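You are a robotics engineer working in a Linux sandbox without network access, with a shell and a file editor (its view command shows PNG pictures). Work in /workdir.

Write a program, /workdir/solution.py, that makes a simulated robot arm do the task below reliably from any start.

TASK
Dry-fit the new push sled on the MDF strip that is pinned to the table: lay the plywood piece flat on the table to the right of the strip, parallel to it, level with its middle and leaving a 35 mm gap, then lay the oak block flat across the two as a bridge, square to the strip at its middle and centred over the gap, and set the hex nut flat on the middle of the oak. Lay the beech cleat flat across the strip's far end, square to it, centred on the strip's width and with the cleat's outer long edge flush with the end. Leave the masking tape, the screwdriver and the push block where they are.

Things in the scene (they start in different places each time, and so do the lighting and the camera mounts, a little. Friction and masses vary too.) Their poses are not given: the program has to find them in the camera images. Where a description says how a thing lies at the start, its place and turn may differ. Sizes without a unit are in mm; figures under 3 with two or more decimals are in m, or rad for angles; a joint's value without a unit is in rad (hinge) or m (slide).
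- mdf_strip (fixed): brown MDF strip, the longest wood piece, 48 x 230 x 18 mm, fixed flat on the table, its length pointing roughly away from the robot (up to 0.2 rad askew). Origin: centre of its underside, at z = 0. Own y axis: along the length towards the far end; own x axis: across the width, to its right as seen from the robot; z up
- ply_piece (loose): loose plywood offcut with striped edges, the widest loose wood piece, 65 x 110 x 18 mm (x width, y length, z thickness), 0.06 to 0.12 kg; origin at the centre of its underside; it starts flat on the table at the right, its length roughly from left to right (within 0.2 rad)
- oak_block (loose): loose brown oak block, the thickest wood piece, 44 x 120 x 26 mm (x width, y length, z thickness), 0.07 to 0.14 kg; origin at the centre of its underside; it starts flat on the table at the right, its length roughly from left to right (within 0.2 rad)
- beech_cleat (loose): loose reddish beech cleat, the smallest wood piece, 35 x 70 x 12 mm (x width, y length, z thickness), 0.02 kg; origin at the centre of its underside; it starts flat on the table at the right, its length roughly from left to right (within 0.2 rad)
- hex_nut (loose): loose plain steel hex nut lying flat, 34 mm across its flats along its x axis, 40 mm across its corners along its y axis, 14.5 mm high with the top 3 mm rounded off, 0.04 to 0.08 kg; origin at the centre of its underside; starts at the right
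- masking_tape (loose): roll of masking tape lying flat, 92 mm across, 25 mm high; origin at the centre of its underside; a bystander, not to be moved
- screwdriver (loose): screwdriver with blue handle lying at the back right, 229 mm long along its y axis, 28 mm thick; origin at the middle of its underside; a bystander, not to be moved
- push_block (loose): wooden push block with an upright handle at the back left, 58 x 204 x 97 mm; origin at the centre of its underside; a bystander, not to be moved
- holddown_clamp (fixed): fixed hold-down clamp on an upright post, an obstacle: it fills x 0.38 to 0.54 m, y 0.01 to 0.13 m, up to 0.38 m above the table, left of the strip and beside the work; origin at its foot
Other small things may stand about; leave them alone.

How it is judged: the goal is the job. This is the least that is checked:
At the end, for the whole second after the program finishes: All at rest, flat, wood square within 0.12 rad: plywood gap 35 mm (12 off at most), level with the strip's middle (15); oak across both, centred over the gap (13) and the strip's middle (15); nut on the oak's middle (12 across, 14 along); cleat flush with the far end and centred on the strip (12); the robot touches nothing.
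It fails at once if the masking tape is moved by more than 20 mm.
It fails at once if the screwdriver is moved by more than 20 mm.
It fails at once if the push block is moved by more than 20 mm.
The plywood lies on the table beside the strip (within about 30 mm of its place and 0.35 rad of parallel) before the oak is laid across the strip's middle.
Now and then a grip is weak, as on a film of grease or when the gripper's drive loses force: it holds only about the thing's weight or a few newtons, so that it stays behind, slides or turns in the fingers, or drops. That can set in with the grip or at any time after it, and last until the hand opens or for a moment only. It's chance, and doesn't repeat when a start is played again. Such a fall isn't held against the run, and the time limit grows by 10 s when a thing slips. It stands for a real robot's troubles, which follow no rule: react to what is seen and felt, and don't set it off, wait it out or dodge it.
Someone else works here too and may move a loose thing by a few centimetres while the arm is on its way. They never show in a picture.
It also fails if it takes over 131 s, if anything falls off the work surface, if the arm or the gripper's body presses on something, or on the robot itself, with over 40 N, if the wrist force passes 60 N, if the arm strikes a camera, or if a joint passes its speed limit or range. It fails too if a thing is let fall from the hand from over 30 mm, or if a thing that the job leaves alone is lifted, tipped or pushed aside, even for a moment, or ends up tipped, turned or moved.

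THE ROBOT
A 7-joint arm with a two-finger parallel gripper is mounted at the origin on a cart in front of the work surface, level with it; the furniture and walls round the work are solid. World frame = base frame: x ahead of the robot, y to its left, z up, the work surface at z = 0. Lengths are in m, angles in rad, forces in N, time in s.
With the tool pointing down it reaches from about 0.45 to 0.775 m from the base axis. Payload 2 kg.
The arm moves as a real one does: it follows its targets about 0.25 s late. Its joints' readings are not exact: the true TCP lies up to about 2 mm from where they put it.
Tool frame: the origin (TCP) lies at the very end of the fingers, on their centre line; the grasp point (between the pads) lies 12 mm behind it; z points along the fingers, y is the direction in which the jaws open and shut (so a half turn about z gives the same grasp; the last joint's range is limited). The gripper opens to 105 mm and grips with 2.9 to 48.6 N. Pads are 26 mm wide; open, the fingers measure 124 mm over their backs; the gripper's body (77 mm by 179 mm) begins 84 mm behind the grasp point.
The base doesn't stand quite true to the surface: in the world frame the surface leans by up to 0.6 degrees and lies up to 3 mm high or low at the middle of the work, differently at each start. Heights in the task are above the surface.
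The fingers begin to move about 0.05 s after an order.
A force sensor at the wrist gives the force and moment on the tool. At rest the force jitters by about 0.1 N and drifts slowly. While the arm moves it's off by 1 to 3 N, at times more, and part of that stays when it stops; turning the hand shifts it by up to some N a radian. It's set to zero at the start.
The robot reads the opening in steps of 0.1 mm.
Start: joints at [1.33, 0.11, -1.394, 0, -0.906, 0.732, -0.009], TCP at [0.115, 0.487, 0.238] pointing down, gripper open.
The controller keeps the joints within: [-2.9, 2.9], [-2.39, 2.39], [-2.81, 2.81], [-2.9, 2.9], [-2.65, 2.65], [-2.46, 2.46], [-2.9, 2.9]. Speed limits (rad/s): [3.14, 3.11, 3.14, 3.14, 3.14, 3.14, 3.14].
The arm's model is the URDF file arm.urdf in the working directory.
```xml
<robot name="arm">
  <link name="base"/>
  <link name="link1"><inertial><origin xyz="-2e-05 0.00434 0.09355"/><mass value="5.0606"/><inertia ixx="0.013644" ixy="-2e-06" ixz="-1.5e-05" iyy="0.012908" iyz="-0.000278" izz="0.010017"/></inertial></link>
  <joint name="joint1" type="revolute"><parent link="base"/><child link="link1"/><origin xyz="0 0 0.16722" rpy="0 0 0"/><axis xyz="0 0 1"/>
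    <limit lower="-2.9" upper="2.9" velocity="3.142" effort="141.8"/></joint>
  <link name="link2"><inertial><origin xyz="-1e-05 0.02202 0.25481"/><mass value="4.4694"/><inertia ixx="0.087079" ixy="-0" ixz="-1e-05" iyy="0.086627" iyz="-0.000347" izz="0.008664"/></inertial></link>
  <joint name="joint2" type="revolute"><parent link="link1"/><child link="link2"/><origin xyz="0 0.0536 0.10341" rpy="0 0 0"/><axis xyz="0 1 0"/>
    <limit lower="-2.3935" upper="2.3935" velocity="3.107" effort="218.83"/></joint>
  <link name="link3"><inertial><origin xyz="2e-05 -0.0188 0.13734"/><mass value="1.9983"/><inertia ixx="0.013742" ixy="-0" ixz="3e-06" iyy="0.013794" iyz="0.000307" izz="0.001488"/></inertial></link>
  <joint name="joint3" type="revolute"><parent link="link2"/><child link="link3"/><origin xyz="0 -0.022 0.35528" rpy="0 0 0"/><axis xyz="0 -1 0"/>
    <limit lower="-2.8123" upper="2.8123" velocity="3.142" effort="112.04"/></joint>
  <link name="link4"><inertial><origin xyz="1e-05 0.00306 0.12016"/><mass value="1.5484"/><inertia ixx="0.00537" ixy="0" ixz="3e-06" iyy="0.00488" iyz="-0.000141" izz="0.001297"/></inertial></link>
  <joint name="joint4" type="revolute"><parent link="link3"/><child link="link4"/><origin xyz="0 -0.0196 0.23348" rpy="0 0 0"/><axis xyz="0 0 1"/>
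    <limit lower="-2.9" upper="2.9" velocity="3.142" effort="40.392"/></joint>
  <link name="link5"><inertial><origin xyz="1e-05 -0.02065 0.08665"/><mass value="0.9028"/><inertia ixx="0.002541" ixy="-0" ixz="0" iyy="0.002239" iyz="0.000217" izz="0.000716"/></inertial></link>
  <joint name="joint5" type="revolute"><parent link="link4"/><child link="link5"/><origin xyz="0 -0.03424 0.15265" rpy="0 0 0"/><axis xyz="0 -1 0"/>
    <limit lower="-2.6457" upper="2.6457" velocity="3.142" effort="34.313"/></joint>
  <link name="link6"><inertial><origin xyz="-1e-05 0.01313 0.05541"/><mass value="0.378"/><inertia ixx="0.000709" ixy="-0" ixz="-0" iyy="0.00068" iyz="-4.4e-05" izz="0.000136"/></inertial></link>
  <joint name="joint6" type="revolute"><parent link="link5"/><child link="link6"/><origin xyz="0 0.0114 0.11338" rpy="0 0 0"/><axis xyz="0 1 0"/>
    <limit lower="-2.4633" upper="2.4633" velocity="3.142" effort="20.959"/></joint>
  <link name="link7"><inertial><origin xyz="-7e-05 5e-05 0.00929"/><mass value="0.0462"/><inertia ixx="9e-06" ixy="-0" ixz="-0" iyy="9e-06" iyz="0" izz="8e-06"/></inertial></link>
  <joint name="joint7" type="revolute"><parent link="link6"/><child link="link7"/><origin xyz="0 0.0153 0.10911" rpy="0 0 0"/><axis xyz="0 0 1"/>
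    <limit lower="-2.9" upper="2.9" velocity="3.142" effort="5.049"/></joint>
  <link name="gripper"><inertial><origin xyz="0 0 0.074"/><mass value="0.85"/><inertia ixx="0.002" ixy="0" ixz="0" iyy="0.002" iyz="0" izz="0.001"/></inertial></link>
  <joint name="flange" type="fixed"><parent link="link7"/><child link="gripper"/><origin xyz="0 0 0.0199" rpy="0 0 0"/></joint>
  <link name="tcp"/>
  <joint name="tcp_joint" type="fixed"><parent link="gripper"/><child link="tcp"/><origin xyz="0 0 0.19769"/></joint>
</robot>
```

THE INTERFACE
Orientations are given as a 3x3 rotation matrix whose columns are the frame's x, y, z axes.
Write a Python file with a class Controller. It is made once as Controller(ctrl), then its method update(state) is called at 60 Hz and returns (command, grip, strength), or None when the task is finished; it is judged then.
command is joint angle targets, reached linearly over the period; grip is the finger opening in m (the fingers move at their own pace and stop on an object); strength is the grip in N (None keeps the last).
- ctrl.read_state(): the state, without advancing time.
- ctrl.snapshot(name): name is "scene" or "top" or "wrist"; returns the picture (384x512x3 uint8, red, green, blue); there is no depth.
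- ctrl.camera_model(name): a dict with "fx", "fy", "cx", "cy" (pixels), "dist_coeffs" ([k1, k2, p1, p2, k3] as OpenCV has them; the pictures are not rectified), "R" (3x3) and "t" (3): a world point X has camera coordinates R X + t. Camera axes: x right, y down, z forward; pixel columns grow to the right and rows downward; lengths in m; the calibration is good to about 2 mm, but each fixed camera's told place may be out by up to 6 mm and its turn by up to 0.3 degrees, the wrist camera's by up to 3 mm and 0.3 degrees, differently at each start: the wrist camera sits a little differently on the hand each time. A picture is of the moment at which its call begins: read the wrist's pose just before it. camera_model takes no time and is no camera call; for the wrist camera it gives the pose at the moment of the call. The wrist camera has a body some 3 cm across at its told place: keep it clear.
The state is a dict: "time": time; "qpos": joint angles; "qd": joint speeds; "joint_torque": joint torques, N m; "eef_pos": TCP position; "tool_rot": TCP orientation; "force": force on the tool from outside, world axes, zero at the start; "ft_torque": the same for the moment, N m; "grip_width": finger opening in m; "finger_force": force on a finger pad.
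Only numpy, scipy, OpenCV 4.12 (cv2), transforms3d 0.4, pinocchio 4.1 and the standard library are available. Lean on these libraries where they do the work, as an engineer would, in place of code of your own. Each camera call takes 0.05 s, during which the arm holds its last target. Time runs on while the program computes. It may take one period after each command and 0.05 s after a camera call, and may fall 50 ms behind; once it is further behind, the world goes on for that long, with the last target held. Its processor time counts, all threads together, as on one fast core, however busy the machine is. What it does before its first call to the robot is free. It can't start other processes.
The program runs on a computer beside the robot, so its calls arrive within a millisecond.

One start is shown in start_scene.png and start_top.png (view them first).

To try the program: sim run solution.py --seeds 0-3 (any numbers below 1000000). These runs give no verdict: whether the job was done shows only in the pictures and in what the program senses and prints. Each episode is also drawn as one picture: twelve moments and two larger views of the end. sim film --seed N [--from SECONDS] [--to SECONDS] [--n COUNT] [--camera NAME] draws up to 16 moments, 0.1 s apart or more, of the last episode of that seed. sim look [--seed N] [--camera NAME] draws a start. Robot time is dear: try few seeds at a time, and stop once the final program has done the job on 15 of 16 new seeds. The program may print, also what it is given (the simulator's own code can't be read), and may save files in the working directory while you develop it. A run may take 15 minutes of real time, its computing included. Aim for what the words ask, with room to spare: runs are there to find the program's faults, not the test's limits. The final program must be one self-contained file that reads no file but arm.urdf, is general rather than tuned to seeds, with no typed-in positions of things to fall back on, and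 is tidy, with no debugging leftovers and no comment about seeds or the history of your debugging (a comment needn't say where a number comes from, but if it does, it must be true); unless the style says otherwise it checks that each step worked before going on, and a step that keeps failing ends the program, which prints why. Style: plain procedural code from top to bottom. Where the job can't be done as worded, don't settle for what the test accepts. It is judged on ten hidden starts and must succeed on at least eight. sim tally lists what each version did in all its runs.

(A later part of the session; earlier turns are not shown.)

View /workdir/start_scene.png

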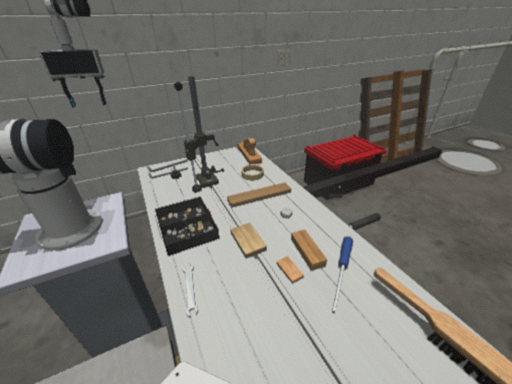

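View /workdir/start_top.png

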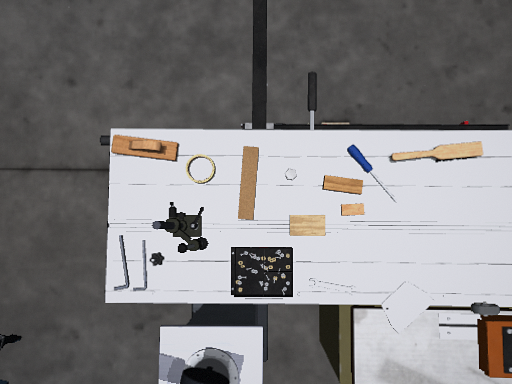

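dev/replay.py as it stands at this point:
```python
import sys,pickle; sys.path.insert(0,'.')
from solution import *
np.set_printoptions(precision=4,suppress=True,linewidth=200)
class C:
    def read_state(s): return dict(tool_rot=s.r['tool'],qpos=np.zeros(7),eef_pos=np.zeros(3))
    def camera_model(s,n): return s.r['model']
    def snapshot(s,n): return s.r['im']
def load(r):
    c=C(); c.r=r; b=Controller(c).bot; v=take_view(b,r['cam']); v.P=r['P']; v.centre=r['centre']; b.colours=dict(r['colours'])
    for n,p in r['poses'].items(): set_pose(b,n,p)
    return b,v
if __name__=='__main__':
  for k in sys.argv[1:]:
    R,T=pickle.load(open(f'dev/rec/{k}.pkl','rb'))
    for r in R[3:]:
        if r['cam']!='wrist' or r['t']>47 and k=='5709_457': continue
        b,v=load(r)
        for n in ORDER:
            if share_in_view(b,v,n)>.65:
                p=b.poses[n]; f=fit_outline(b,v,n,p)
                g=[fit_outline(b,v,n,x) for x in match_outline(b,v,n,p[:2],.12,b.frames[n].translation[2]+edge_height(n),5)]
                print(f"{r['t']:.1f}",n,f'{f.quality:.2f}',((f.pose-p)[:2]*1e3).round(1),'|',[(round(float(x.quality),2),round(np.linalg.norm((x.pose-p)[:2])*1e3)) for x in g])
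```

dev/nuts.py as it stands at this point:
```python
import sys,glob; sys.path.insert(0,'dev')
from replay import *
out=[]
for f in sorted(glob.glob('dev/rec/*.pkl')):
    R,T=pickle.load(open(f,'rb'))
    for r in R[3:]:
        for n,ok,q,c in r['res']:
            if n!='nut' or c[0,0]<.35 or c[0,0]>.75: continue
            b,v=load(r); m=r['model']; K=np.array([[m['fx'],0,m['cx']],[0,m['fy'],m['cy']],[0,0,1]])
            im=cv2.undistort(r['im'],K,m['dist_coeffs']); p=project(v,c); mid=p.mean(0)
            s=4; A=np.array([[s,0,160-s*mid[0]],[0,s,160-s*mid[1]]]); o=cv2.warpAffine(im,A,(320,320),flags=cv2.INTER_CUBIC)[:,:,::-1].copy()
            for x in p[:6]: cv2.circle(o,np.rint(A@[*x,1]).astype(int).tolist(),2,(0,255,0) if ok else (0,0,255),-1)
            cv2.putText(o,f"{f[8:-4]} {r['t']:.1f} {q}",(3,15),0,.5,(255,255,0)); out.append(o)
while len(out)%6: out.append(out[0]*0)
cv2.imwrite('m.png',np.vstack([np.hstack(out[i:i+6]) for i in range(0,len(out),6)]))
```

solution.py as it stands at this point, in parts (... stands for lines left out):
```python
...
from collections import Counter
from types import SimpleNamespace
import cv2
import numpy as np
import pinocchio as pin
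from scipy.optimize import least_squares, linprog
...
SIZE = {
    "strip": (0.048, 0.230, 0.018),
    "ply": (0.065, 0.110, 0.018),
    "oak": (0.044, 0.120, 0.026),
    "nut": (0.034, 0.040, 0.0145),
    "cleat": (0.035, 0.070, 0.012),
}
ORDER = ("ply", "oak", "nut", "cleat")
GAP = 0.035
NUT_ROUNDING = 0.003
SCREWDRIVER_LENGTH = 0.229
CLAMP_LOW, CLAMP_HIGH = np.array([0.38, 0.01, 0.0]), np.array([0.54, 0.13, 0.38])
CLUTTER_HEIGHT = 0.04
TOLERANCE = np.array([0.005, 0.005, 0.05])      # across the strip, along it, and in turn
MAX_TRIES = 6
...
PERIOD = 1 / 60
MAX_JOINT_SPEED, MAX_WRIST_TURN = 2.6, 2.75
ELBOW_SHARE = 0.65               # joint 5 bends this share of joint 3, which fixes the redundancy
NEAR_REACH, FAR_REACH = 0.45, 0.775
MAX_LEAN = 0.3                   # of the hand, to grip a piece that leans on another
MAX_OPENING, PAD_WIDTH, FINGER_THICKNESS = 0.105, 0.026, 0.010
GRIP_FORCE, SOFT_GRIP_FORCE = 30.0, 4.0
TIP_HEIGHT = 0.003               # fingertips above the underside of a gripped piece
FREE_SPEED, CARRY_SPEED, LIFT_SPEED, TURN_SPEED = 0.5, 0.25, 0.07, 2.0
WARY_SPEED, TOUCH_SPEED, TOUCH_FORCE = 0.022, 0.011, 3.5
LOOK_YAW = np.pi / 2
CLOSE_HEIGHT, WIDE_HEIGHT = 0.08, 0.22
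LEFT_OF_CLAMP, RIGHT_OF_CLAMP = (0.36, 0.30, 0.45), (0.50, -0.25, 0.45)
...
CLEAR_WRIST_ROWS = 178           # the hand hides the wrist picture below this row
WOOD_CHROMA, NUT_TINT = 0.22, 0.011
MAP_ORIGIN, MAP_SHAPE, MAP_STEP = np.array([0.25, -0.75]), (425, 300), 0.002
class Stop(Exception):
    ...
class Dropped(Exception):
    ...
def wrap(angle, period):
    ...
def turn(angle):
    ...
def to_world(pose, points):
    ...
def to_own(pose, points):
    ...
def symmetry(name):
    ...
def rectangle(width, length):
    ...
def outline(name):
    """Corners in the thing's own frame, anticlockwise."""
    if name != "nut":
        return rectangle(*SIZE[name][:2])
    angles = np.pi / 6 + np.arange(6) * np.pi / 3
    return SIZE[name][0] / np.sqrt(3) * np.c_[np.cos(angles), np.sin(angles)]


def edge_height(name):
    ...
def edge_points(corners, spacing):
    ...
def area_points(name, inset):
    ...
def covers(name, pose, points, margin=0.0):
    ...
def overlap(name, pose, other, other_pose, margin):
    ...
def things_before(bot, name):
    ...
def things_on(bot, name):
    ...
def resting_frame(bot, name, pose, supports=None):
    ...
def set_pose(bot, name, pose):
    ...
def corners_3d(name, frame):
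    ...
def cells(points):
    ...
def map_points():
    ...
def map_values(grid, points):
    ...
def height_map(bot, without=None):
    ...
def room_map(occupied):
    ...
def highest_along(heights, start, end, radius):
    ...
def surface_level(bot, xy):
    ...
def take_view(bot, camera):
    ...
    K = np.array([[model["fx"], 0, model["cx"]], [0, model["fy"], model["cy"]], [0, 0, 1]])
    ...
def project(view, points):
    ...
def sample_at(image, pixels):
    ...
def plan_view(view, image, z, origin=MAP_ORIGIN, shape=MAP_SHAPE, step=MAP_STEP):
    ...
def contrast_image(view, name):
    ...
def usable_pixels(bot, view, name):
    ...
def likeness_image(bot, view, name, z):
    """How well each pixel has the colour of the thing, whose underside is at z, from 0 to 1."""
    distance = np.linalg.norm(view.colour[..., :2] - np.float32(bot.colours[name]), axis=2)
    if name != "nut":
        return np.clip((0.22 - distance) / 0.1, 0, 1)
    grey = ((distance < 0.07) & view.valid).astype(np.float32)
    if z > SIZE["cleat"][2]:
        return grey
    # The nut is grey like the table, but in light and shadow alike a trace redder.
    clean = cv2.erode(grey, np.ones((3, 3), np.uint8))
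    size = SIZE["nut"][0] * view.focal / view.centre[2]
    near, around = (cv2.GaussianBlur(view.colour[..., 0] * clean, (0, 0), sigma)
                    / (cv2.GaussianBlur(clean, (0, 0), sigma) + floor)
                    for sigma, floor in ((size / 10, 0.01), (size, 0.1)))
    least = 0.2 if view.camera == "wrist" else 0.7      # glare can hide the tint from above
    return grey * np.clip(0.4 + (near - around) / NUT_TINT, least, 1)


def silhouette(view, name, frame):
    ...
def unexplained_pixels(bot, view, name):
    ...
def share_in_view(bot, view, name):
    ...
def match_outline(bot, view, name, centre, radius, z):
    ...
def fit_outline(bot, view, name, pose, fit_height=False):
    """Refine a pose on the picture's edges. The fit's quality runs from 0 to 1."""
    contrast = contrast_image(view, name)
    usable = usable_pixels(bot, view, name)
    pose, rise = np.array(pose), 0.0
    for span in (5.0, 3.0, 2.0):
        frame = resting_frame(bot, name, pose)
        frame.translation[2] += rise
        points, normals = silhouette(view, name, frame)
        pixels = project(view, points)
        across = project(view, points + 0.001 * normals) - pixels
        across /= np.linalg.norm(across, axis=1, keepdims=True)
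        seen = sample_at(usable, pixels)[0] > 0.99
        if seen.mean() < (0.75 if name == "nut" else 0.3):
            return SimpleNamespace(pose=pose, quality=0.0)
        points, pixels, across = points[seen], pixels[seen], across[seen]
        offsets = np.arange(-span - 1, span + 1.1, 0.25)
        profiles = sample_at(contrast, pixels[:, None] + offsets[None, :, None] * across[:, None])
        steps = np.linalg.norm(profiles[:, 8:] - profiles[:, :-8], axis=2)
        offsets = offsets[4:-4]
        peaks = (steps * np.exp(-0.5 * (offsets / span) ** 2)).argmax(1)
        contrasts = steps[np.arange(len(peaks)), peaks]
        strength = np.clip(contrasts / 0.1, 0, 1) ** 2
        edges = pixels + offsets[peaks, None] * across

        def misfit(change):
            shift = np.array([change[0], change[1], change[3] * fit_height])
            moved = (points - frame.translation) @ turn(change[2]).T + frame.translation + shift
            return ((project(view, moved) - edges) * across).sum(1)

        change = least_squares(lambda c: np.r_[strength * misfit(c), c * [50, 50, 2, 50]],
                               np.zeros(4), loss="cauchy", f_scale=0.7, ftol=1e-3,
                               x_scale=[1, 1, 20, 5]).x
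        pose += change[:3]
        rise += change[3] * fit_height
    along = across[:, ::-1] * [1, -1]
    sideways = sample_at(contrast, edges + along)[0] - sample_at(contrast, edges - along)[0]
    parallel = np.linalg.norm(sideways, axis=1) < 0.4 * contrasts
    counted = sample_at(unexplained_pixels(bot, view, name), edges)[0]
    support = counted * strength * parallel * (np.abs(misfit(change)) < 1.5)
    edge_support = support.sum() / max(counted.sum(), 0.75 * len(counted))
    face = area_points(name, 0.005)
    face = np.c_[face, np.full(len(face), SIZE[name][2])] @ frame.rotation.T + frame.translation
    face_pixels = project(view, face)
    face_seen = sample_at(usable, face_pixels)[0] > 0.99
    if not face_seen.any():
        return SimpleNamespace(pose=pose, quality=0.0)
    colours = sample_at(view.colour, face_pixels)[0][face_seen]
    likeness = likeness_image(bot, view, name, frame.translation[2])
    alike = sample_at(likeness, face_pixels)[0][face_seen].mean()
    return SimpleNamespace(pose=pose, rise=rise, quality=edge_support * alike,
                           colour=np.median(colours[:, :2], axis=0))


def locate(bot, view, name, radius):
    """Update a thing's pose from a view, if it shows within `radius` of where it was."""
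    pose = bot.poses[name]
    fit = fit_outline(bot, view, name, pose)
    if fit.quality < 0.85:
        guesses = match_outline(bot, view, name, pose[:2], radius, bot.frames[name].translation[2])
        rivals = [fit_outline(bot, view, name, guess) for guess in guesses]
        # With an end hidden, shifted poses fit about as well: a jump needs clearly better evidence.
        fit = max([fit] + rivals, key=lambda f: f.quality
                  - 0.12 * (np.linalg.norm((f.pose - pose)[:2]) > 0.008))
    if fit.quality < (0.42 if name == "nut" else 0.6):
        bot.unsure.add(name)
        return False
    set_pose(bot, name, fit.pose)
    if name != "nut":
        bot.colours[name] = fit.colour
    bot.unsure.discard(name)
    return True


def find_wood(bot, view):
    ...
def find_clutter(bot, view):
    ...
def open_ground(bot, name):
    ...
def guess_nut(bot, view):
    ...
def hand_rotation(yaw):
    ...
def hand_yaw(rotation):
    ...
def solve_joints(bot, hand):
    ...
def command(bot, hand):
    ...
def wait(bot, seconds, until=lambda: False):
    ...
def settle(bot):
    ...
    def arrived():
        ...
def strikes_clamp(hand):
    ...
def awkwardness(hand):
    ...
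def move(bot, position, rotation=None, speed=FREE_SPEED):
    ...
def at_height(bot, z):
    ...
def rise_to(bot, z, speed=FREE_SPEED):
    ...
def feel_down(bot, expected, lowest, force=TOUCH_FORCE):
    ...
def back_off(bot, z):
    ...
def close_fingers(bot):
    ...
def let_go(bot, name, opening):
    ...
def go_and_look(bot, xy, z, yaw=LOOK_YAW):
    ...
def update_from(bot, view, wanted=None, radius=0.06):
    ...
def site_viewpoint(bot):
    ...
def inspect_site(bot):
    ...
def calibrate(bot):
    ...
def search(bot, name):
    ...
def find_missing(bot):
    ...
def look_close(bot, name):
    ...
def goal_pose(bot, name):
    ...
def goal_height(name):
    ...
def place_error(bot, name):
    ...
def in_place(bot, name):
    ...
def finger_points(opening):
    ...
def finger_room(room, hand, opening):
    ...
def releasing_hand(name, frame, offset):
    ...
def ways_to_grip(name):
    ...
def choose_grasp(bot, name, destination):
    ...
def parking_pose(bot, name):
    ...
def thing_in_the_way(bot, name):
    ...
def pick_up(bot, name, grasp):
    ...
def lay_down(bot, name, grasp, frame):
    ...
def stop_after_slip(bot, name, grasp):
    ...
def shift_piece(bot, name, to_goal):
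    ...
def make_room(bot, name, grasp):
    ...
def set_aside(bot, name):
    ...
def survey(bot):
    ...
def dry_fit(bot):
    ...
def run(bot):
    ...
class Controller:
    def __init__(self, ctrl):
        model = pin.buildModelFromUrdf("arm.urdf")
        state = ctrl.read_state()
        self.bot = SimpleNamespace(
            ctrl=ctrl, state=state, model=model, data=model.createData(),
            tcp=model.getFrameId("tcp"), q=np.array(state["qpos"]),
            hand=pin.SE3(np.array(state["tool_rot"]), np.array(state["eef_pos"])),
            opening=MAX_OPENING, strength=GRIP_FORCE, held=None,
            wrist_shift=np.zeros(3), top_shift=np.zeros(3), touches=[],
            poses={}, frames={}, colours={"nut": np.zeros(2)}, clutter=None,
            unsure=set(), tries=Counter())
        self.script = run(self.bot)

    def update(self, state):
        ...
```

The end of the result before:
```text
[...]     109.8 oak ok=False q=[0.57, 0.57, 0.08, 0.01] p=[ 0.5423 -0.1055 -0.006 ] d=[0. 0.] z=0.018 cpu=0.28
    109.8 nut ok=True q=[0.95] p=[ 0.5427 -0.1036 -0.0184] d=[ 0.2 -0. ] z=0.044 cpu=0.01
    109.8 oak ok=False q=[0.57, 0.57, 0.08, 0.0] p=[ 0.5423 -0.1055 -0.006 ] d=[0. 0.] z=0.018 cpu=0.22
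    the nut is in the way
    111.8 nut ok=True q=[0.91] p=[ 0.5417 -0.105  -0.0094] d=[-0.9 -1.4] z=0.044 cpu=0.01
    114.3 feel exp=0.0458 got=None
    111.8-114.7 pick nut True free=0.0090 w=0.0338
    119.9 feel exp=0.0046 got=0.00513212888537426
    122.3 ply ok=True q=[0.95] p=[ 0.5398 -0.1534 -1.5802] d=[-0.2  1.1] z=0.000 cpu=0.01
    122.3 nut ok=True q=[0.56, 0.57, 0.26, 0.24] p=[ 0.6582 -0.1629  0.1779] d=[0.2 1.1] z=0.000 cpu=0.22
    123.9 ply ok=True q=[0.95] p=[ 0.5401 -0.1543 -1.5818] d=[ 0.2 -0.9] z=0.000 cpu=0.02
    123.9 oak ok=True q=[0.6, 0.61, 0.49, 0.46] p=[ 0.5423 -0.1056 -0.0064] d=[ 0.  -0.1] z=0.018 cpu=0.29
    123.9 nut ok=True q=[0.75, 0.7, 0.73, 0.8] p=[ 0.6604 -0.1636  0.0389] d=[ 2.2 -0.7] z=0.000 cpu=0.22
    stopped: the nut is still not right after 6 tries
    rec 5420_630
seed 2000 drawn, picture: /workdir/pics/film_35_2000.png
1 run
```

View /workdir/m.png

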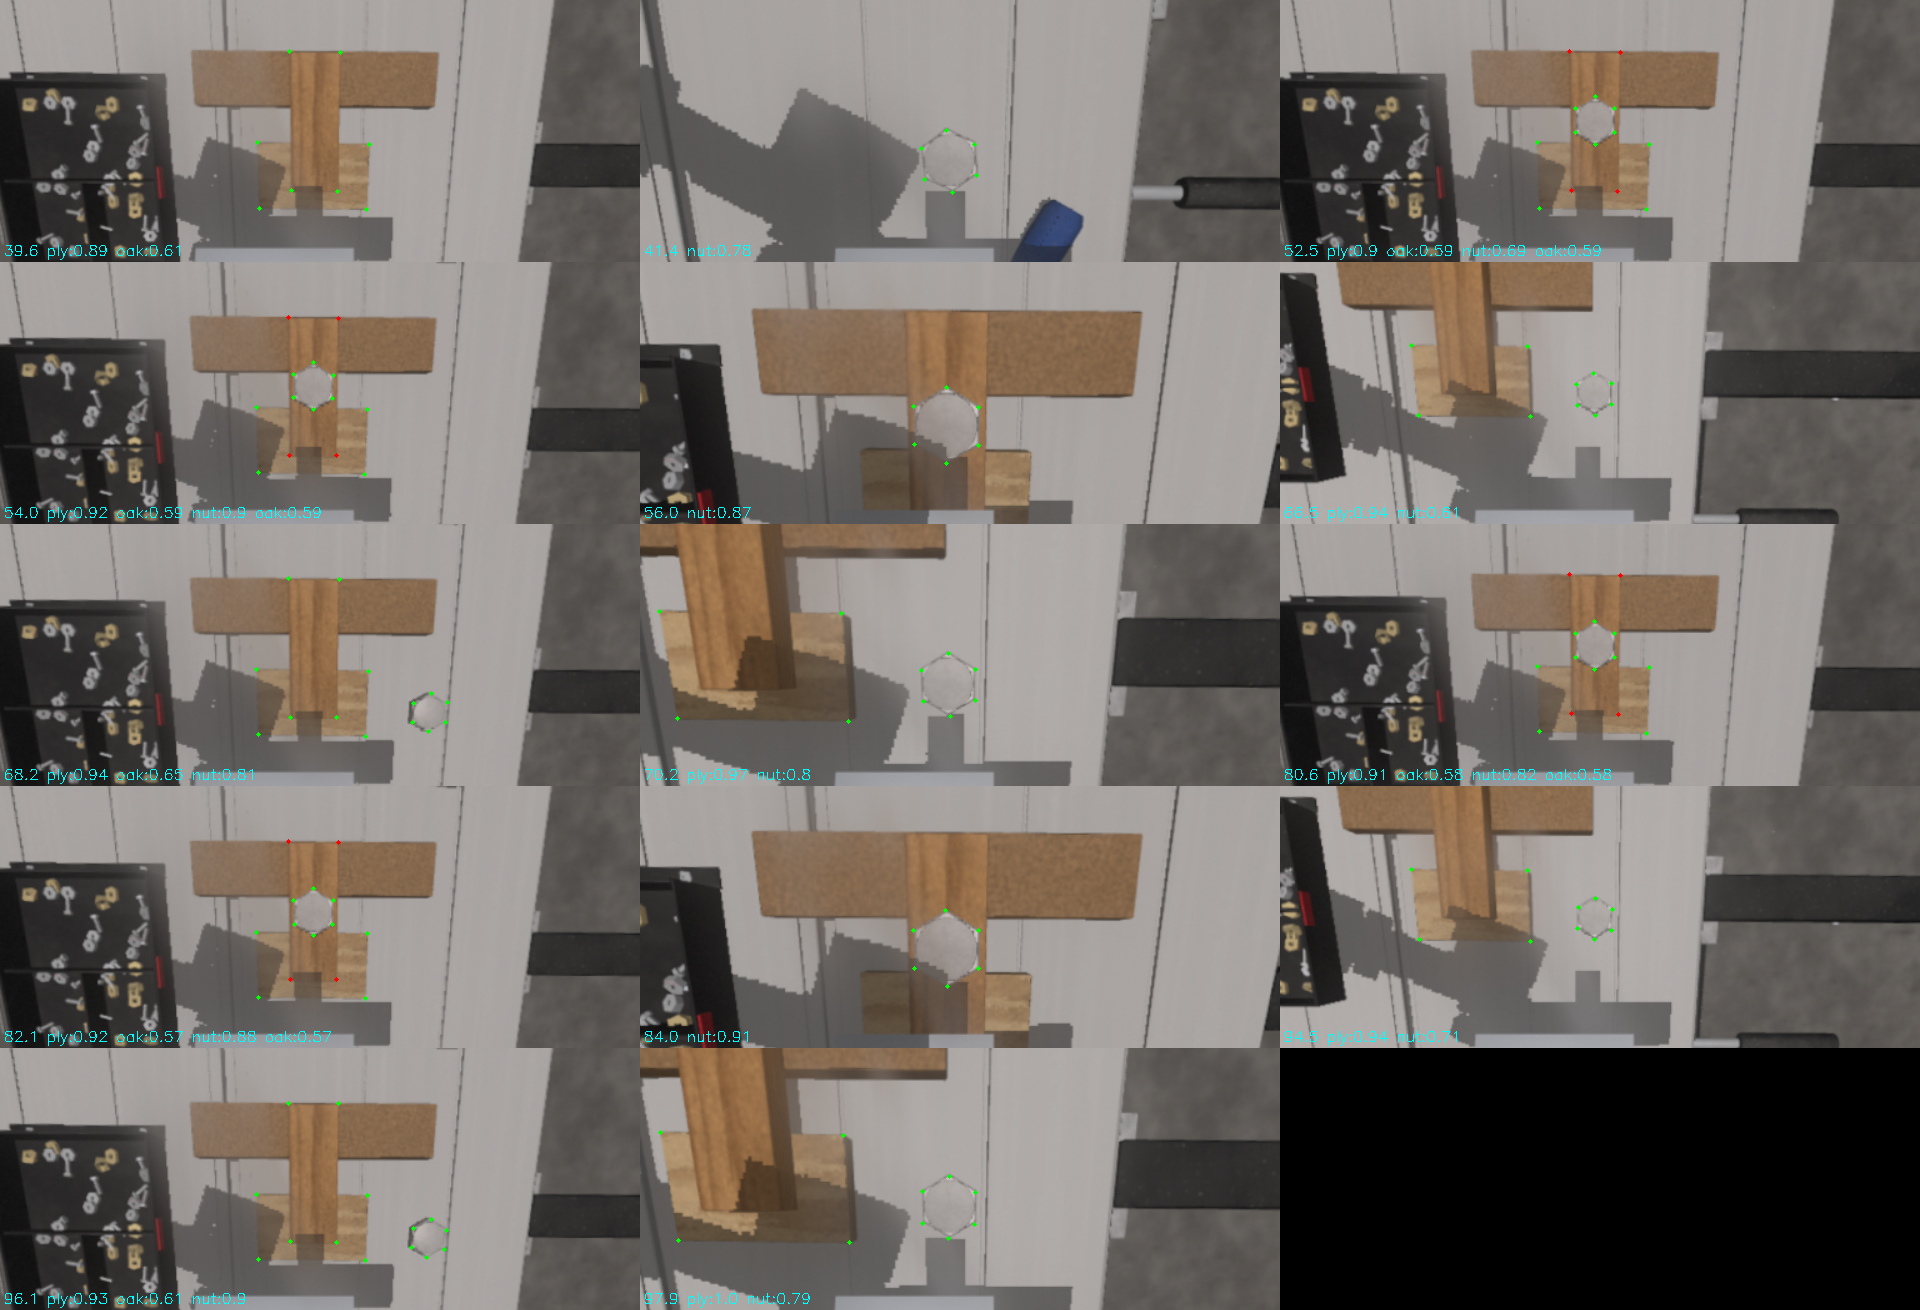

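```bash
cd /workdir; cat > dev/woodeval.py <<'E'
import sys,glob; sys.path.insert(0,'dev')
from replay import *
import collections
Q=collections.defaultdict(list)
for f in sorted(glob.glob('dev/rec/*.pkl')):
    R,T=pickle.load(open(f,'rb'))
    for r in R[3::2]:
        if r['cam']!='wrist': continue
        b,v=load(r); b.clutter=np.zeros(MAP_SHAPE,np.uint8); b.colours['nut']=np.zeros(2)
        res={n:c for n,ok,q,c in r['res'] if q>.55 and n!='strip'}
        for n in list(b.poses):
            if n in res and n!='nut':
                c=res[n]; e=c[0]-c[3]; set_pose(b,n,np.r_[c[:4].mean(0)[:2],np.arctan2(e[1],e[0])])
        for n in res:
            if n=='nut': continue
            p=b.poses[n]; t=fit_outline(b,v,n,p).quality
            g=[fit_outline(b,v,n,x) for x in match_outline(b,v,n,p[:2],.1,b.frames[n].translation[2])]
            fa=max([x.quality for x in g if np.linalg.norm((x.pose-p)[:2])>.008]+[0])
            far=max([x.quality for x in g if np.linalg.norm((x.pose-p)[:2])>.055]+[0])
            Q[n,bool(b.frames[n].translation[2]>.01)].append((t,t-fa,far))
for k,v in Q.items(): v=np.array(v); print(k,len(v),'true',np.sort(v[:,0])[:5].round(2),'margin',np.sort(v[:,1])[:5].round(2),'far',np.sort(v[:,2])[-3:].round(2))
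E
export OMP_NUM_THREADS=1; python3 dev/woodeval.py
python3 - <<'E'
s=open('solution.py').read()
def rep(a,b):
    global s
    assert s.count(a)==1,a
    s=s.replace(a,b)
rep("""    distance = np.linalg.norm(view.colour[..., :2] - np.float32(bot.colours[name]), axis=2)
    if name != "nut":
        return np.clip((0.22 - distance) / 0.1, 0, 1)
    grey = ((distance < 0.07) & view.valid).astype(np.float32)
""","""    chroma = view.colour[..., :2]
    if name != "nut":
        own = np.float32(bot.colours[name])
        vividness = np.clip(chroma @ own / (own @ own), 0.75, 1.25)     # haze and glare change it
        distance = np.linalg.norm(chroma - vividness[..., None] * own, axis=2)
        return np.clip((0.17 - distance) / 0.08, 0, 1)
    grey = ((np.linalg.norm(chroma, axis=2) < 0.07) & view.valid).astype(np.float32)
""")
rep('colours={"nut": np.zeros(2)}','colours={}')
rep("""    if name != "nut":
        bot.colours[name] = fit.colour
""","""    bot.colours[name] = fit.colour
""")
rep("strength = np.clip(contrasts / 0.1, 0, 1) ** 2","strength = np.clip(contrasts / (0.1 if name == \"nut\" else 0.06), 0, 1) ** 2")
open('solution.py','w').write(s)
E
echo; python3 dev/woodeval.py
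```

```text
('ply', False) 61 true [0.89 0.89 0.9  0.9  0.91] margin [0.18 0.18 0.24 0.27 0.28] far [0. 0. 0.]
('oak', True) 36 true [0.57 0.58 0.59 0.59 0.61] margin [-0.05  0.06  0.12  0.12  0.15] far [0.21 0.25 0.94]
('oak', False) 16 true [0.96 0.97 1.   1.   1.  ] margin [0.09 0.18 0.18 0.18 0.19] far [0.   0.   0.67]
('cleat', True) 18 true [0.73 0.76 0.79 0.8  0.82] margin [-0.01  0.3   0.41  0.42  0.48] far [0. 0. 0.]
('cleat', False) 13 true [0.86 0.96 0.96 0.97 0.99] margin [0.39 0.39 0.4  0.42 0.44] far [0. 0. 0.]

('ply', False) 61 true [0.93 0.93 0.93 0.94 0.94] margin [0.18 0.18 0.24 0.25 0.26] far [0. 0. 0.]
('oak', True) 36 true [0.85 0.86 0.86 0.87 0.87] margin [-0.07  0.09  0.15  0.16  0.19] far [0.23 0.26 0.75]
('oak', False) 16 true [0.96 0.99 1.   1.   1.  ] margin [0.06 0.18 0.18 0.19 0.19] far [0. 0. 0.]
('cleat', True) 18 true [0.73 0.77 0.79 0.81 0.82] margin [0.07 0.31 0.33 0.34 0.38] far [0. 0. 0.]
('cleat', False) 13 true [0.96 0.96 0.97 0.97 0.99] margin [0.37 0.39 0.42 0.45 0.47] far [0.   0.   0.03]
```

```bash
cd /workdir; export OMP_NUM_THREADS=1; sed -i 's/^            Q\[n,bool/            if t-fa<.12 or far>.5: print(f,round(r["t"],1),n,p,round(t,2),[(round(float(x.quality),2),((x.pose-p)[:2]*1e3).round()) for x in g],round(float(share_in_view(b,v,n)),2))\n&/' dev/woodeval.py; python3 dev/woodeval.py | grep rec/
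```

```text
dev/rec/5544_1501.pkl 19.4 cleat [ 0.6543 -0.1466  0.0415] 0.77 [(0.77, array([-0., -0.])), (0.69, array([  2., -13.])), (0.34, array([-1., 20.]))] 1.0
dev/rec/5764_544.pkl 12.4 oak [ 0.5137 -0.3566  3.1387] 1.0 [(1.0, array([-0.,  0.])), (0.94, array([ -0., -11.])), (0.49, array([ 0., 21.]))] 0.75
dev/rec/5798_1293.pkl 62.7 oak [ 0.586  -0.1667  0.1394] 0.86 [(0.84, array([ 1., -4.])), (0.94, array([-2., 15.])), (0.84, array([-5., 38.]))] 0.85
dev/rec/5854_847.pkl 39.8 oak [ 0.5954 -0.228  -0.081 ] 1.0 [(1.0, array([-0., -0.])), (0.91, array([ 1., 17.])), (0.75, array([ -5., -64.]))] 0.82
```

```bash
cd /workdir; sed -i 's/    if fit.quality < 0.85:/    if fit.quality < 0.9:/' solution.py; awk 'length>100{print FNR}' solution.py; md5sum solution.py; sim run solution.py --seeds 2000 | grep -v drawn; sim run solution.py --seeds 3000-3007 | grep -v drawn
```

```text
d2b0795d5bd53ba5bb0ebecd0149fbd6  solution.py
seed 2000: ran (70.31 s, 3.49 s of it while the program computed)
  peaks (forces smoothed over 0.04 s; joint_speed as a share of its limit): {'wrist_N': 10.61, 'joint_speed': 0.61}; upsets: ['ply_piece was moved 18 mm at 5.3 s']
  printed:
    ply is in place: off by -0.2 mm across the strip, -1.3 mm along it, -0.007 rad
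    oak is in place: off by +0.8 mm across the strip, +0.7 mm along it, -0.002 rad
    nut is in place: off by -1.2 mm across the strip, +0.6 mm along it, +0.000 rad
    cleat is in place: off by +2.2 mm across the strip, +1.4 mm along it, +0.012 rad
1 run
seed 3000: ran (67.1 s, 2.38 s of it while the program computed)
  peaks (forces smoothed over 0.04 s; joint_speed as a share of its limit): {'wrist_N': 13.28, 'joint_speed': 0.72}; upsets: ['ply_piece was moved 17 mm at 9.0 s']
  printed:
    ply is in place: off by -0.4 mm across the strip, -1.6 mm along it, +0.001 rad
    oak is in place: off by +1.3 mm across the strip, +0.3 mm along it, +0.001 rad
    nut is in place: off by -2.0 mm across the strip, +0.2 mm along it, +0.000 rad
    cleat is in place: off by +0.9 mm across the strip, +1.9 mm along it, +0.011 rad
seed 3001: ran (67.14 s, 2.31 s of it while the program computed)
  peaks (forces smoothed over 0.04 s; joint_speed as a share of its limit): {'wrist_N': 13.16, 'joint_speed': 0.66}
  printed:
    ply is in place: off by -0.0 mm across the strip, -0.6 mm along it, -0.003 rad
    oak is in place: off by +1.3 mm across the strip, +1.5 mm along it, -0.002 rad
    nut is in place: off by -1.1 mm across the strip, +1.4 mm along it, +0.000 rad
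    cleat is in place: off by +1.6 mm across the strip, +2.7 mm along it, +0.000 rad
seed 3002: ran (69.41 s, 2.49 s of it while the program computed)
  peaks (forces smoothed over 0.04 s; joint_speed as a share of its limit): {'wrist_N': 14.25, 'joint_speed': 0.65}
  printed:
    ply is in place: off by -0.4 mm across the strip, -1.3 mm along it, -0.002 rad
    oak is in place: off by +0.9 mm across the strip, +1.1 mm along it, -0.001 rad
    nut is in place: off by -0.0 mm across the strip, +1.0 mm along it, +0.000 rad
    cleat is in place: off by +1.5 mm across the strip, +2.6 mm along it, -0.003 rad
seed 3003: ran (78.08 s, 2.92 s of it while the program computed)
  peaks (forces smoothed over 0.04 s; joint_speed as a share of its limit): {'wrist_N': 14.87, 'joint_speed': 0.67}
  printed:
    the nut is in the way
    ply is in place: off by -0.1 mm across the strip, -2.2 mm along it, -0.003 rad
    oak is in place: off by +1.3 mm across the strip, +1.5 mm along it, -0.003 rad
    nut is in place: off by -0.6 mm across the strip, +1.7 mm along it, +0.000 rad
    cleat is in place: off by +2.8 mm across the strip, +2.2 mm along it, +0.003 rad
seed 3004: ran (70.2 s, 3.12 s of it while the program computed)
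  peaks (forces smoothed over 0.04 s; joint_speed as a share of its limit): {'wrist_N': 12.53, 'joint_speed': 0.61}
  printed:
    ply is in place: off by -0.3 mm across the strip, -1.5 mm along it, +0.002 rad
    oak is in place: off by +0.9 mm across the strip, +0.8 mm along it, +0.004 rad
    nut is in place: off by -1.3 mm across the strip, +0.8 mm along it, +0.000 rad
    cleat is in place: off by -0.1 mm across the strip, +2.0 mm along it, +0.012 rad
seed 3005: ran (75.79 s, 2.89 s of it while the program computed)
  peaks (forces smoothed over 0.04 s; joint_speed as a share of its limit): {'wrist_N': 12.8, 'joint_speed': 0.61}; upsets: ['ply_piece was moved 35 mm at 23.0 s']
  printed:
    the cleat is in the way
    the oak slipped
    ply is in place: off by -0.3 mm across the strip, -0.5 mm along it, +0.001 rad
    oak is in place: off by +1.2 mm across the strip, +0.8 mm along it, -0.002 rad
    nut is in place: off by +1.7 mm across the strip, +1.1 mm along it, +0.000 rad
    cleat is in place: off by +0.4 mm across the strip, +1.5 mm along it, +0.009 rad
seed 3006: ran (68.98 s, 2.95 s of it while the program computed)
  peaks (forces smoothed over 0.04 s; joint_speed as a share of its limit): {'wrist_N': 12.68, 'joint_speed': 0.69}; upsets: ['ply_piece was moved 27 mm at 9.6 s']
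  printed:
    ply is in place: off by -0.4 mm across the strip, -2.1 mm along it, +0.001 rad
    oak is in place: off by +1.2 mm across the strip, +0.8 mm along it, +0.003 rad
    nut is in place: off by +0.4 mm across the strip, +0.5 mm along it, +0.000 rad
    cleat is in place: off by +1.6 mm across the strip, +2.2 mm along it, +0.002 rad
seed 3007: ran (70.59 s, 2.96 s of it while the program computed)
  peaks (forces smoothed over 0.04 s; joint_speed as a share of its limit): {'wrist_N': 14.23, 'joint_speed': 0.71}; upsets: ['ply_piece was moved 22 mm at 11.2 s']
  printed:
    ply is in place: off by -0.2 mm across the strip, -1.0 mm along it, +0.001 rad
    oak is in place: off by +1.4 mm across the strip, +0.7 mm along it, +0.001 rad
    nut is in place: off by +0.5 mm across the strip, +1.2 mm along it, +0.000 rad
    cleat is in place: off by +1.1 mm across the strip, +1.5 mm along it, +0.008 rad
8 run
```

```bash
cd /workdir; sim run solution.py --seeds 3008-3015 | grep -v drawn; python3 -c "
import cv2,glob,numpy as np
o=[]
for s in range(3000,3016):
    im=cv2.imread(glob.glob(f'pics/film_*_{s}.png')[-1])[675:915,100:500].copy(); cv2.putText(im,str(s),(5,230),0,.6,(0,255,255),2); o.append(im)
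cv2.imwrite('m.png',np.vstack([np.hstack(o[i:i+4]) for i in range(0,16,4)]))"; sim tally solution.py | tail -12
```

View /workdir/m.png

```text
seed 3008: ran (69.74 s, 2.71 s of it while the program computed)
  peaks (forces smoothed over 0.04 s; joint_speed as a share of its limit): {'wrist_N': 11.52, 'joint_speed': 0.69}; upsets: ['ply_piece was moved 26 mm at 10.1 s']
  printed:
    ply is in place: off by -0.1 mm across the strip, -1.4 mm along it, -0.001 rad
    oak is in place: off by +1.3 mm across the strip, +0.6 mm along it, -0.002 rad
    nut is in place: off by -1.1 mm across the strip, +0.5 mm along it, +0.000 rad
    cleat is in place: off by +1.6 mm across the strip, +1.7 mm along it, +0.004 rad
seed 3009: ran (75.91 s, 2.62 s of it while the program computed)
  peaks (forces smoothed over 0.04 s; joint_speed as a share of its limit): {'wrist_N': 14.14, 'joint_speed': 0.61}; upsets: ['ply_piece was moved 21 mm at 8.9 s']
  printed:
    the cleat is in the way
    the oak is in the way
    ply is in place: off by -0.1 mm across the strip, -1.7 mm along it, +0.000 rad
    oak is in place: off by +1.0 mm across the strip, +1.0 mm along it, +0.003 rad
    nut is in place: off by +0.6 mm across the strip, +0.3 mm along it, +0.000 rad
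    cleat is in place: off by +0.7 mm across the strip, +2.8 mm along it, +0.009 rad
seed 3010: ran (69.06 s, 3.48 s of it while the program computed)
  peaks (forces smoothed over 0.04 s; joint_speed as a share of its limit): {'wrist_N': 12.88, 'joint_speed': 0.68}; upsets: ['ply_piece was moved 18 mm at 5.3 s']
  printed:
    ply is in place: off by -0.4 mm across the strip, -1.8 mm along it, -0.002 rad
    oak is in place: off by +1.2 mm across the strip, +0.9 mm along it, +0.000 rad
    nut is in place: off by -0.6 mm across the strip, +0.6 mm along it, +0.000 rad
    cleat is in place: off by +1.9 mm across the strip, +2.0 mm along it, +0.003 rad
seed 3011: ran (71.04 s, 2.94 s of it while the program computed)
  peaks (forces smoothed over 0.04 s; joint_speed as a share of its limit): {'wrist_N': 13.61, 'joint_speed': 0.7}; upsets: ['ply_piece was moved 27 mm at 5.3 s']
  printed:
    ply is in place: off by -0.3 mm across the strip, -0.8 mm along it, +0.004 rad
    oak is in place: off by +1.2 mm across the strip, +1.0 mm along it, +0.002 rad
    nut is in place: off by -1.1 mm across the strip, +1.0 mm along it, +0.000 rad
    cleat is in place: off by +0.4 mm across the strip, +2.7 mm along it, +0.003 rad
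seed 3012: ran (79.19 s, 2.98 s of it while the program computed)
  peaks (forces smoothed over 0.04 s; joint_speed as a share of its limit): {'wrist_N': 14.52, 'joint_speed': 0.61}
  printed:
    the nut is in the way
    ply is in place: off by -0.0 mm across the strip, -1.6 mm along it, +0.006 rad
    oak is in place: off by +1.3 mm across the strip, +1.0 mm along it, +0.002 rad
    nut is in place: off by -0.8 mm across the strip, +0.6 mm along it, +0.000 rad
    cleat is in place: off by +1.1 mm across the strip, +1.7 mm along it, +0.003 rad
seed 3013: ran (76.63 s, 3.48 s of it while the program computed)
  peaks (forces smoothed over 0.04 s; joint_speed as a share of its limit): {'wrist_N': 10.55, 'joint_speed': 0.62}
  printed:
    the nut slipped
    ply is in place: off by -0.2 mm across the strip, -0.8 mm along it, -0.001 rad
    oak is in place: off by +1.0 mm across the strip, +1.1 mm along it, -0.002 rad
    nut is in place: off by +0.1 mm across the strip, +0.6 mm along it, +0.000 rad
    cleat is in place: off by +1.2 mm across the strip, +1.9 mm along it, -0.003 rad
seed 3014: ran (68.88 s, 3.2 s of it while the program computed)
  peaks (forces smoothed over 0.04 s; joint_speed as a share of its limit): {'wrist_N': 14.64, 'joint_speed': 0.7}; upsets: ['ply_piece was moved 22 mm at 10.7 s']
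  printed:
    ply is in place: off by +0.0 mm across the strip, -2.3 mm along it, +0.003 rad
    oak is in place: off by +1.2 mm across the strip, +0.4 mm along it, +0.004 rad
    nut is in place: off by -0.8 mm across the strip, -0.0 mm along it, +0.000 rad
    cleat is in place: off by +1.2 mm across the strip, +1.2 mm along it, +0.007 rad
seed 3015: ran (79.89 s, 3.14 s of it while the program computed)
  peaks (forces smoothed over 0.04 s; joint_speed as a share of its limit): {'wrist_N': 22.79, 'joint_speed': 0.68}; upsets: ['ply_piece was moved 17 mm at 5.0 s']
  printed:
    the nut is in the way
    ply is in place: off by -0.1 mm across the strip, -1.2 mm along it, -0.004 rad
    oak is in place: off by +1.3 mm across the strip, +1.1 mm along it, -0.000 rad
    nut is in place: off by -2.2 mm across the strip, +0.7 mm along it, +0.000 rad
    cleat is in place: off by +1.3 mm across the strip, +2.4 mm along it, -0.008 rad
8 run
version 11, dev/traced.py: 1 runs, on seeds 11; peak wrist force 15 N, highest fall 25 mm, largest shift of a thing to be left alone 0 mm
version 12, dev/traced.py: 1 runs, on seeds 45; peak wrist force 30 N, highest fall 2 mm, largest shift of a thing to be left alone 0 mm
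version 13, dev/traced.py: 1 runs, on seeds 24; peak wrist force 14 N, highest fall 3 mm, largest shift of a thing to be left alone 0 mm
version 14, dev/traced.py: 1 runs, on seeds 45; peak wrist force 14 N, highest fall 17 mm, largest shift of a thing to be left alone 0 mm
version 15, dev/traced.py: 1 runs, on seeds 45; peak wrist force 14 N, highest fall 16 mm, largest shift of a thing to be left alone 0 mm
version 16, dev/traced.py: 4 runs, on seeds 100-103; peak wrist force 14 N, highest fall 0 mm, largest shift of a thing to be left alone 0 mm
version 17, dev/traced.py: 1 runs, on seeds 35; peak wrist force 46 N, highest fall 17 mm, largest shift of a thing to be left alone 0 mm
version 18, dev/traced.py: 1 runs, on seeds 35; peak wrist force 12 N, highest fall 17 mm, largest shift of a thing to be left alone 0 mm
version 19, dev/traced.py: 1 runs, on seeds 35; peak wrist force 11 N, highest fall 0 mm, largest shift of a thing to be left alone 0 mm
version 20, solution.py: 8 runs, on seeds 2000-2007; peak wrist force 15 N, highest fall 0 mm, largest shift of a thing to be left alone 0 mm
version 21, dev/traced.py: 1 runs, on seeds 2000; peak wrist force 11 N, highest fall 0 mm, largest shift of a thing to be left alone 0 mm
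version 22, solution.py as it stands: 17 runs, on seeds 2000,3000-3015; peak wrist force 23 N, highest fall 0 mm, largest shift of a thing to be left alone 0 mm
```

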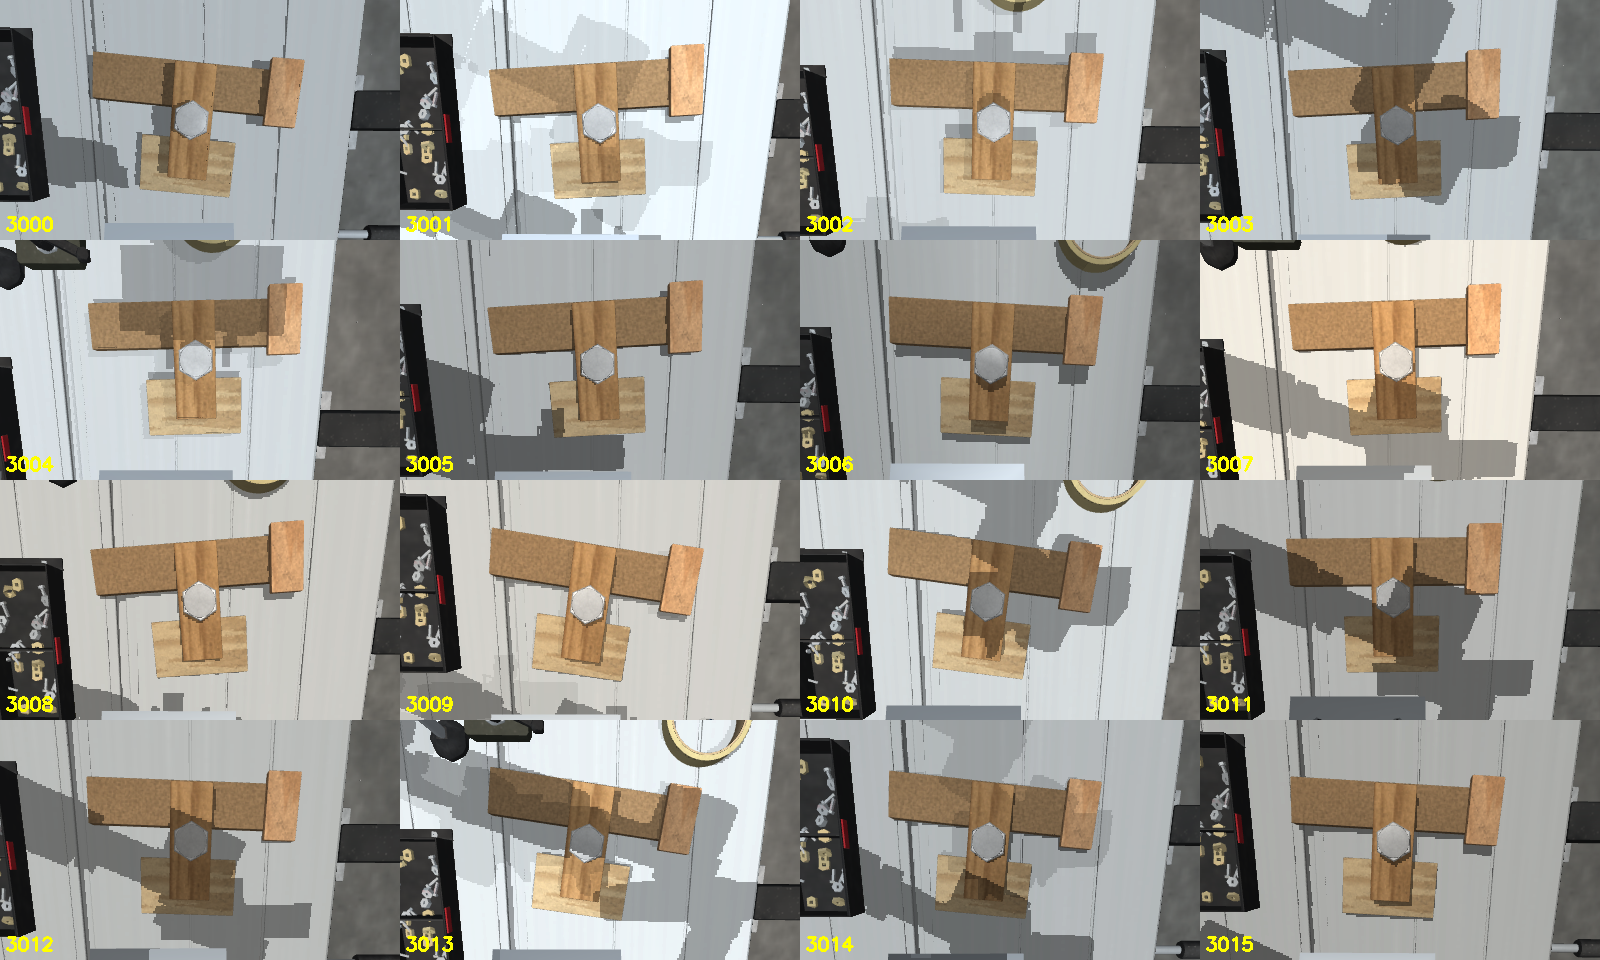

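```bash
cd /workdir; sim tally | cut -c1-200 | head -14; md5sum solution.py; grep -niE "seed|debug|todo" solution.py; rm -f a.png b.png c.png m.png o.txt
```

```text
versions 1-10: 14 runs
version 11, dev/traced.py: 1 runs, on seeds 11; peak wrist force 15 N, highest fall 25 mm, largest shift of a thing to be left alone 0 mm
version 12, dev/traced.py: 1 runs, on seeds 45; peak wrist force 30 N, highest fall 2 mm, largest shift of a thing to be left alone 0 mm
version 13, dev/traced.py: 1 runs, on seeds 24; peak wrist force 14 N, highest fall 3 mm, largest shift of a thing to be left alone 0 mm
version 14, dev/traced.py: 1 runs, on seeds 45; peak wrist force 14 N, highest fall 17 mm, largest shift of a thing to be left alone 0 mm
version 15, dev/traced.py: 1 runs, on seeds 45; peak wrist force 14 N, highest fall 16 mm, largest shift of a thing to be left alone 0 mm
version 16, dev/traced.py: 4 runs, on seeds 100-103; peak wrist force 14 N, highest fall 0 mm, largest shift of a thing to be left alone 0 mm
version 17, dev/traced.py: 1 runs, on seeds 35; peak wrist force 46 N, highest fall 17 mm, largest shift of a thing to be left alone 0 mm
version 18, dev/traced.py: 1 runs, on seeds 35; peak wrist force 12 N, highest fall 17 mm, largest shift of a thing to be left alone 0 mm
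version 19, dev/traced.py: 1 runs, on seeds 35; peak wrist force 11 N, highest fall 0 mm, largest shift of a thing to be left alone 0 mm
version 20, solution.py: 8 runs, on seeds 2000-2007; peak wrist force 15 N, highest fall 0 mm, largest shift of a thing to be left alone 0 mm
version 21, dev/traced.py: 1 runs, on seeds 2000; peak wrist force 11 N, highest fall 0 mm, largest shift of a thing to be left alone 0 mm
version 22, solution.py as it stands: 17 runs, on seeds 2000,3000-3015; peak wrist force 23 N, highest fall 0 mm, largest shift of a thing to be left alone 0 mm
d2b0795d5bd53ba5bb0ebecd0149fbd6  solution.py
```

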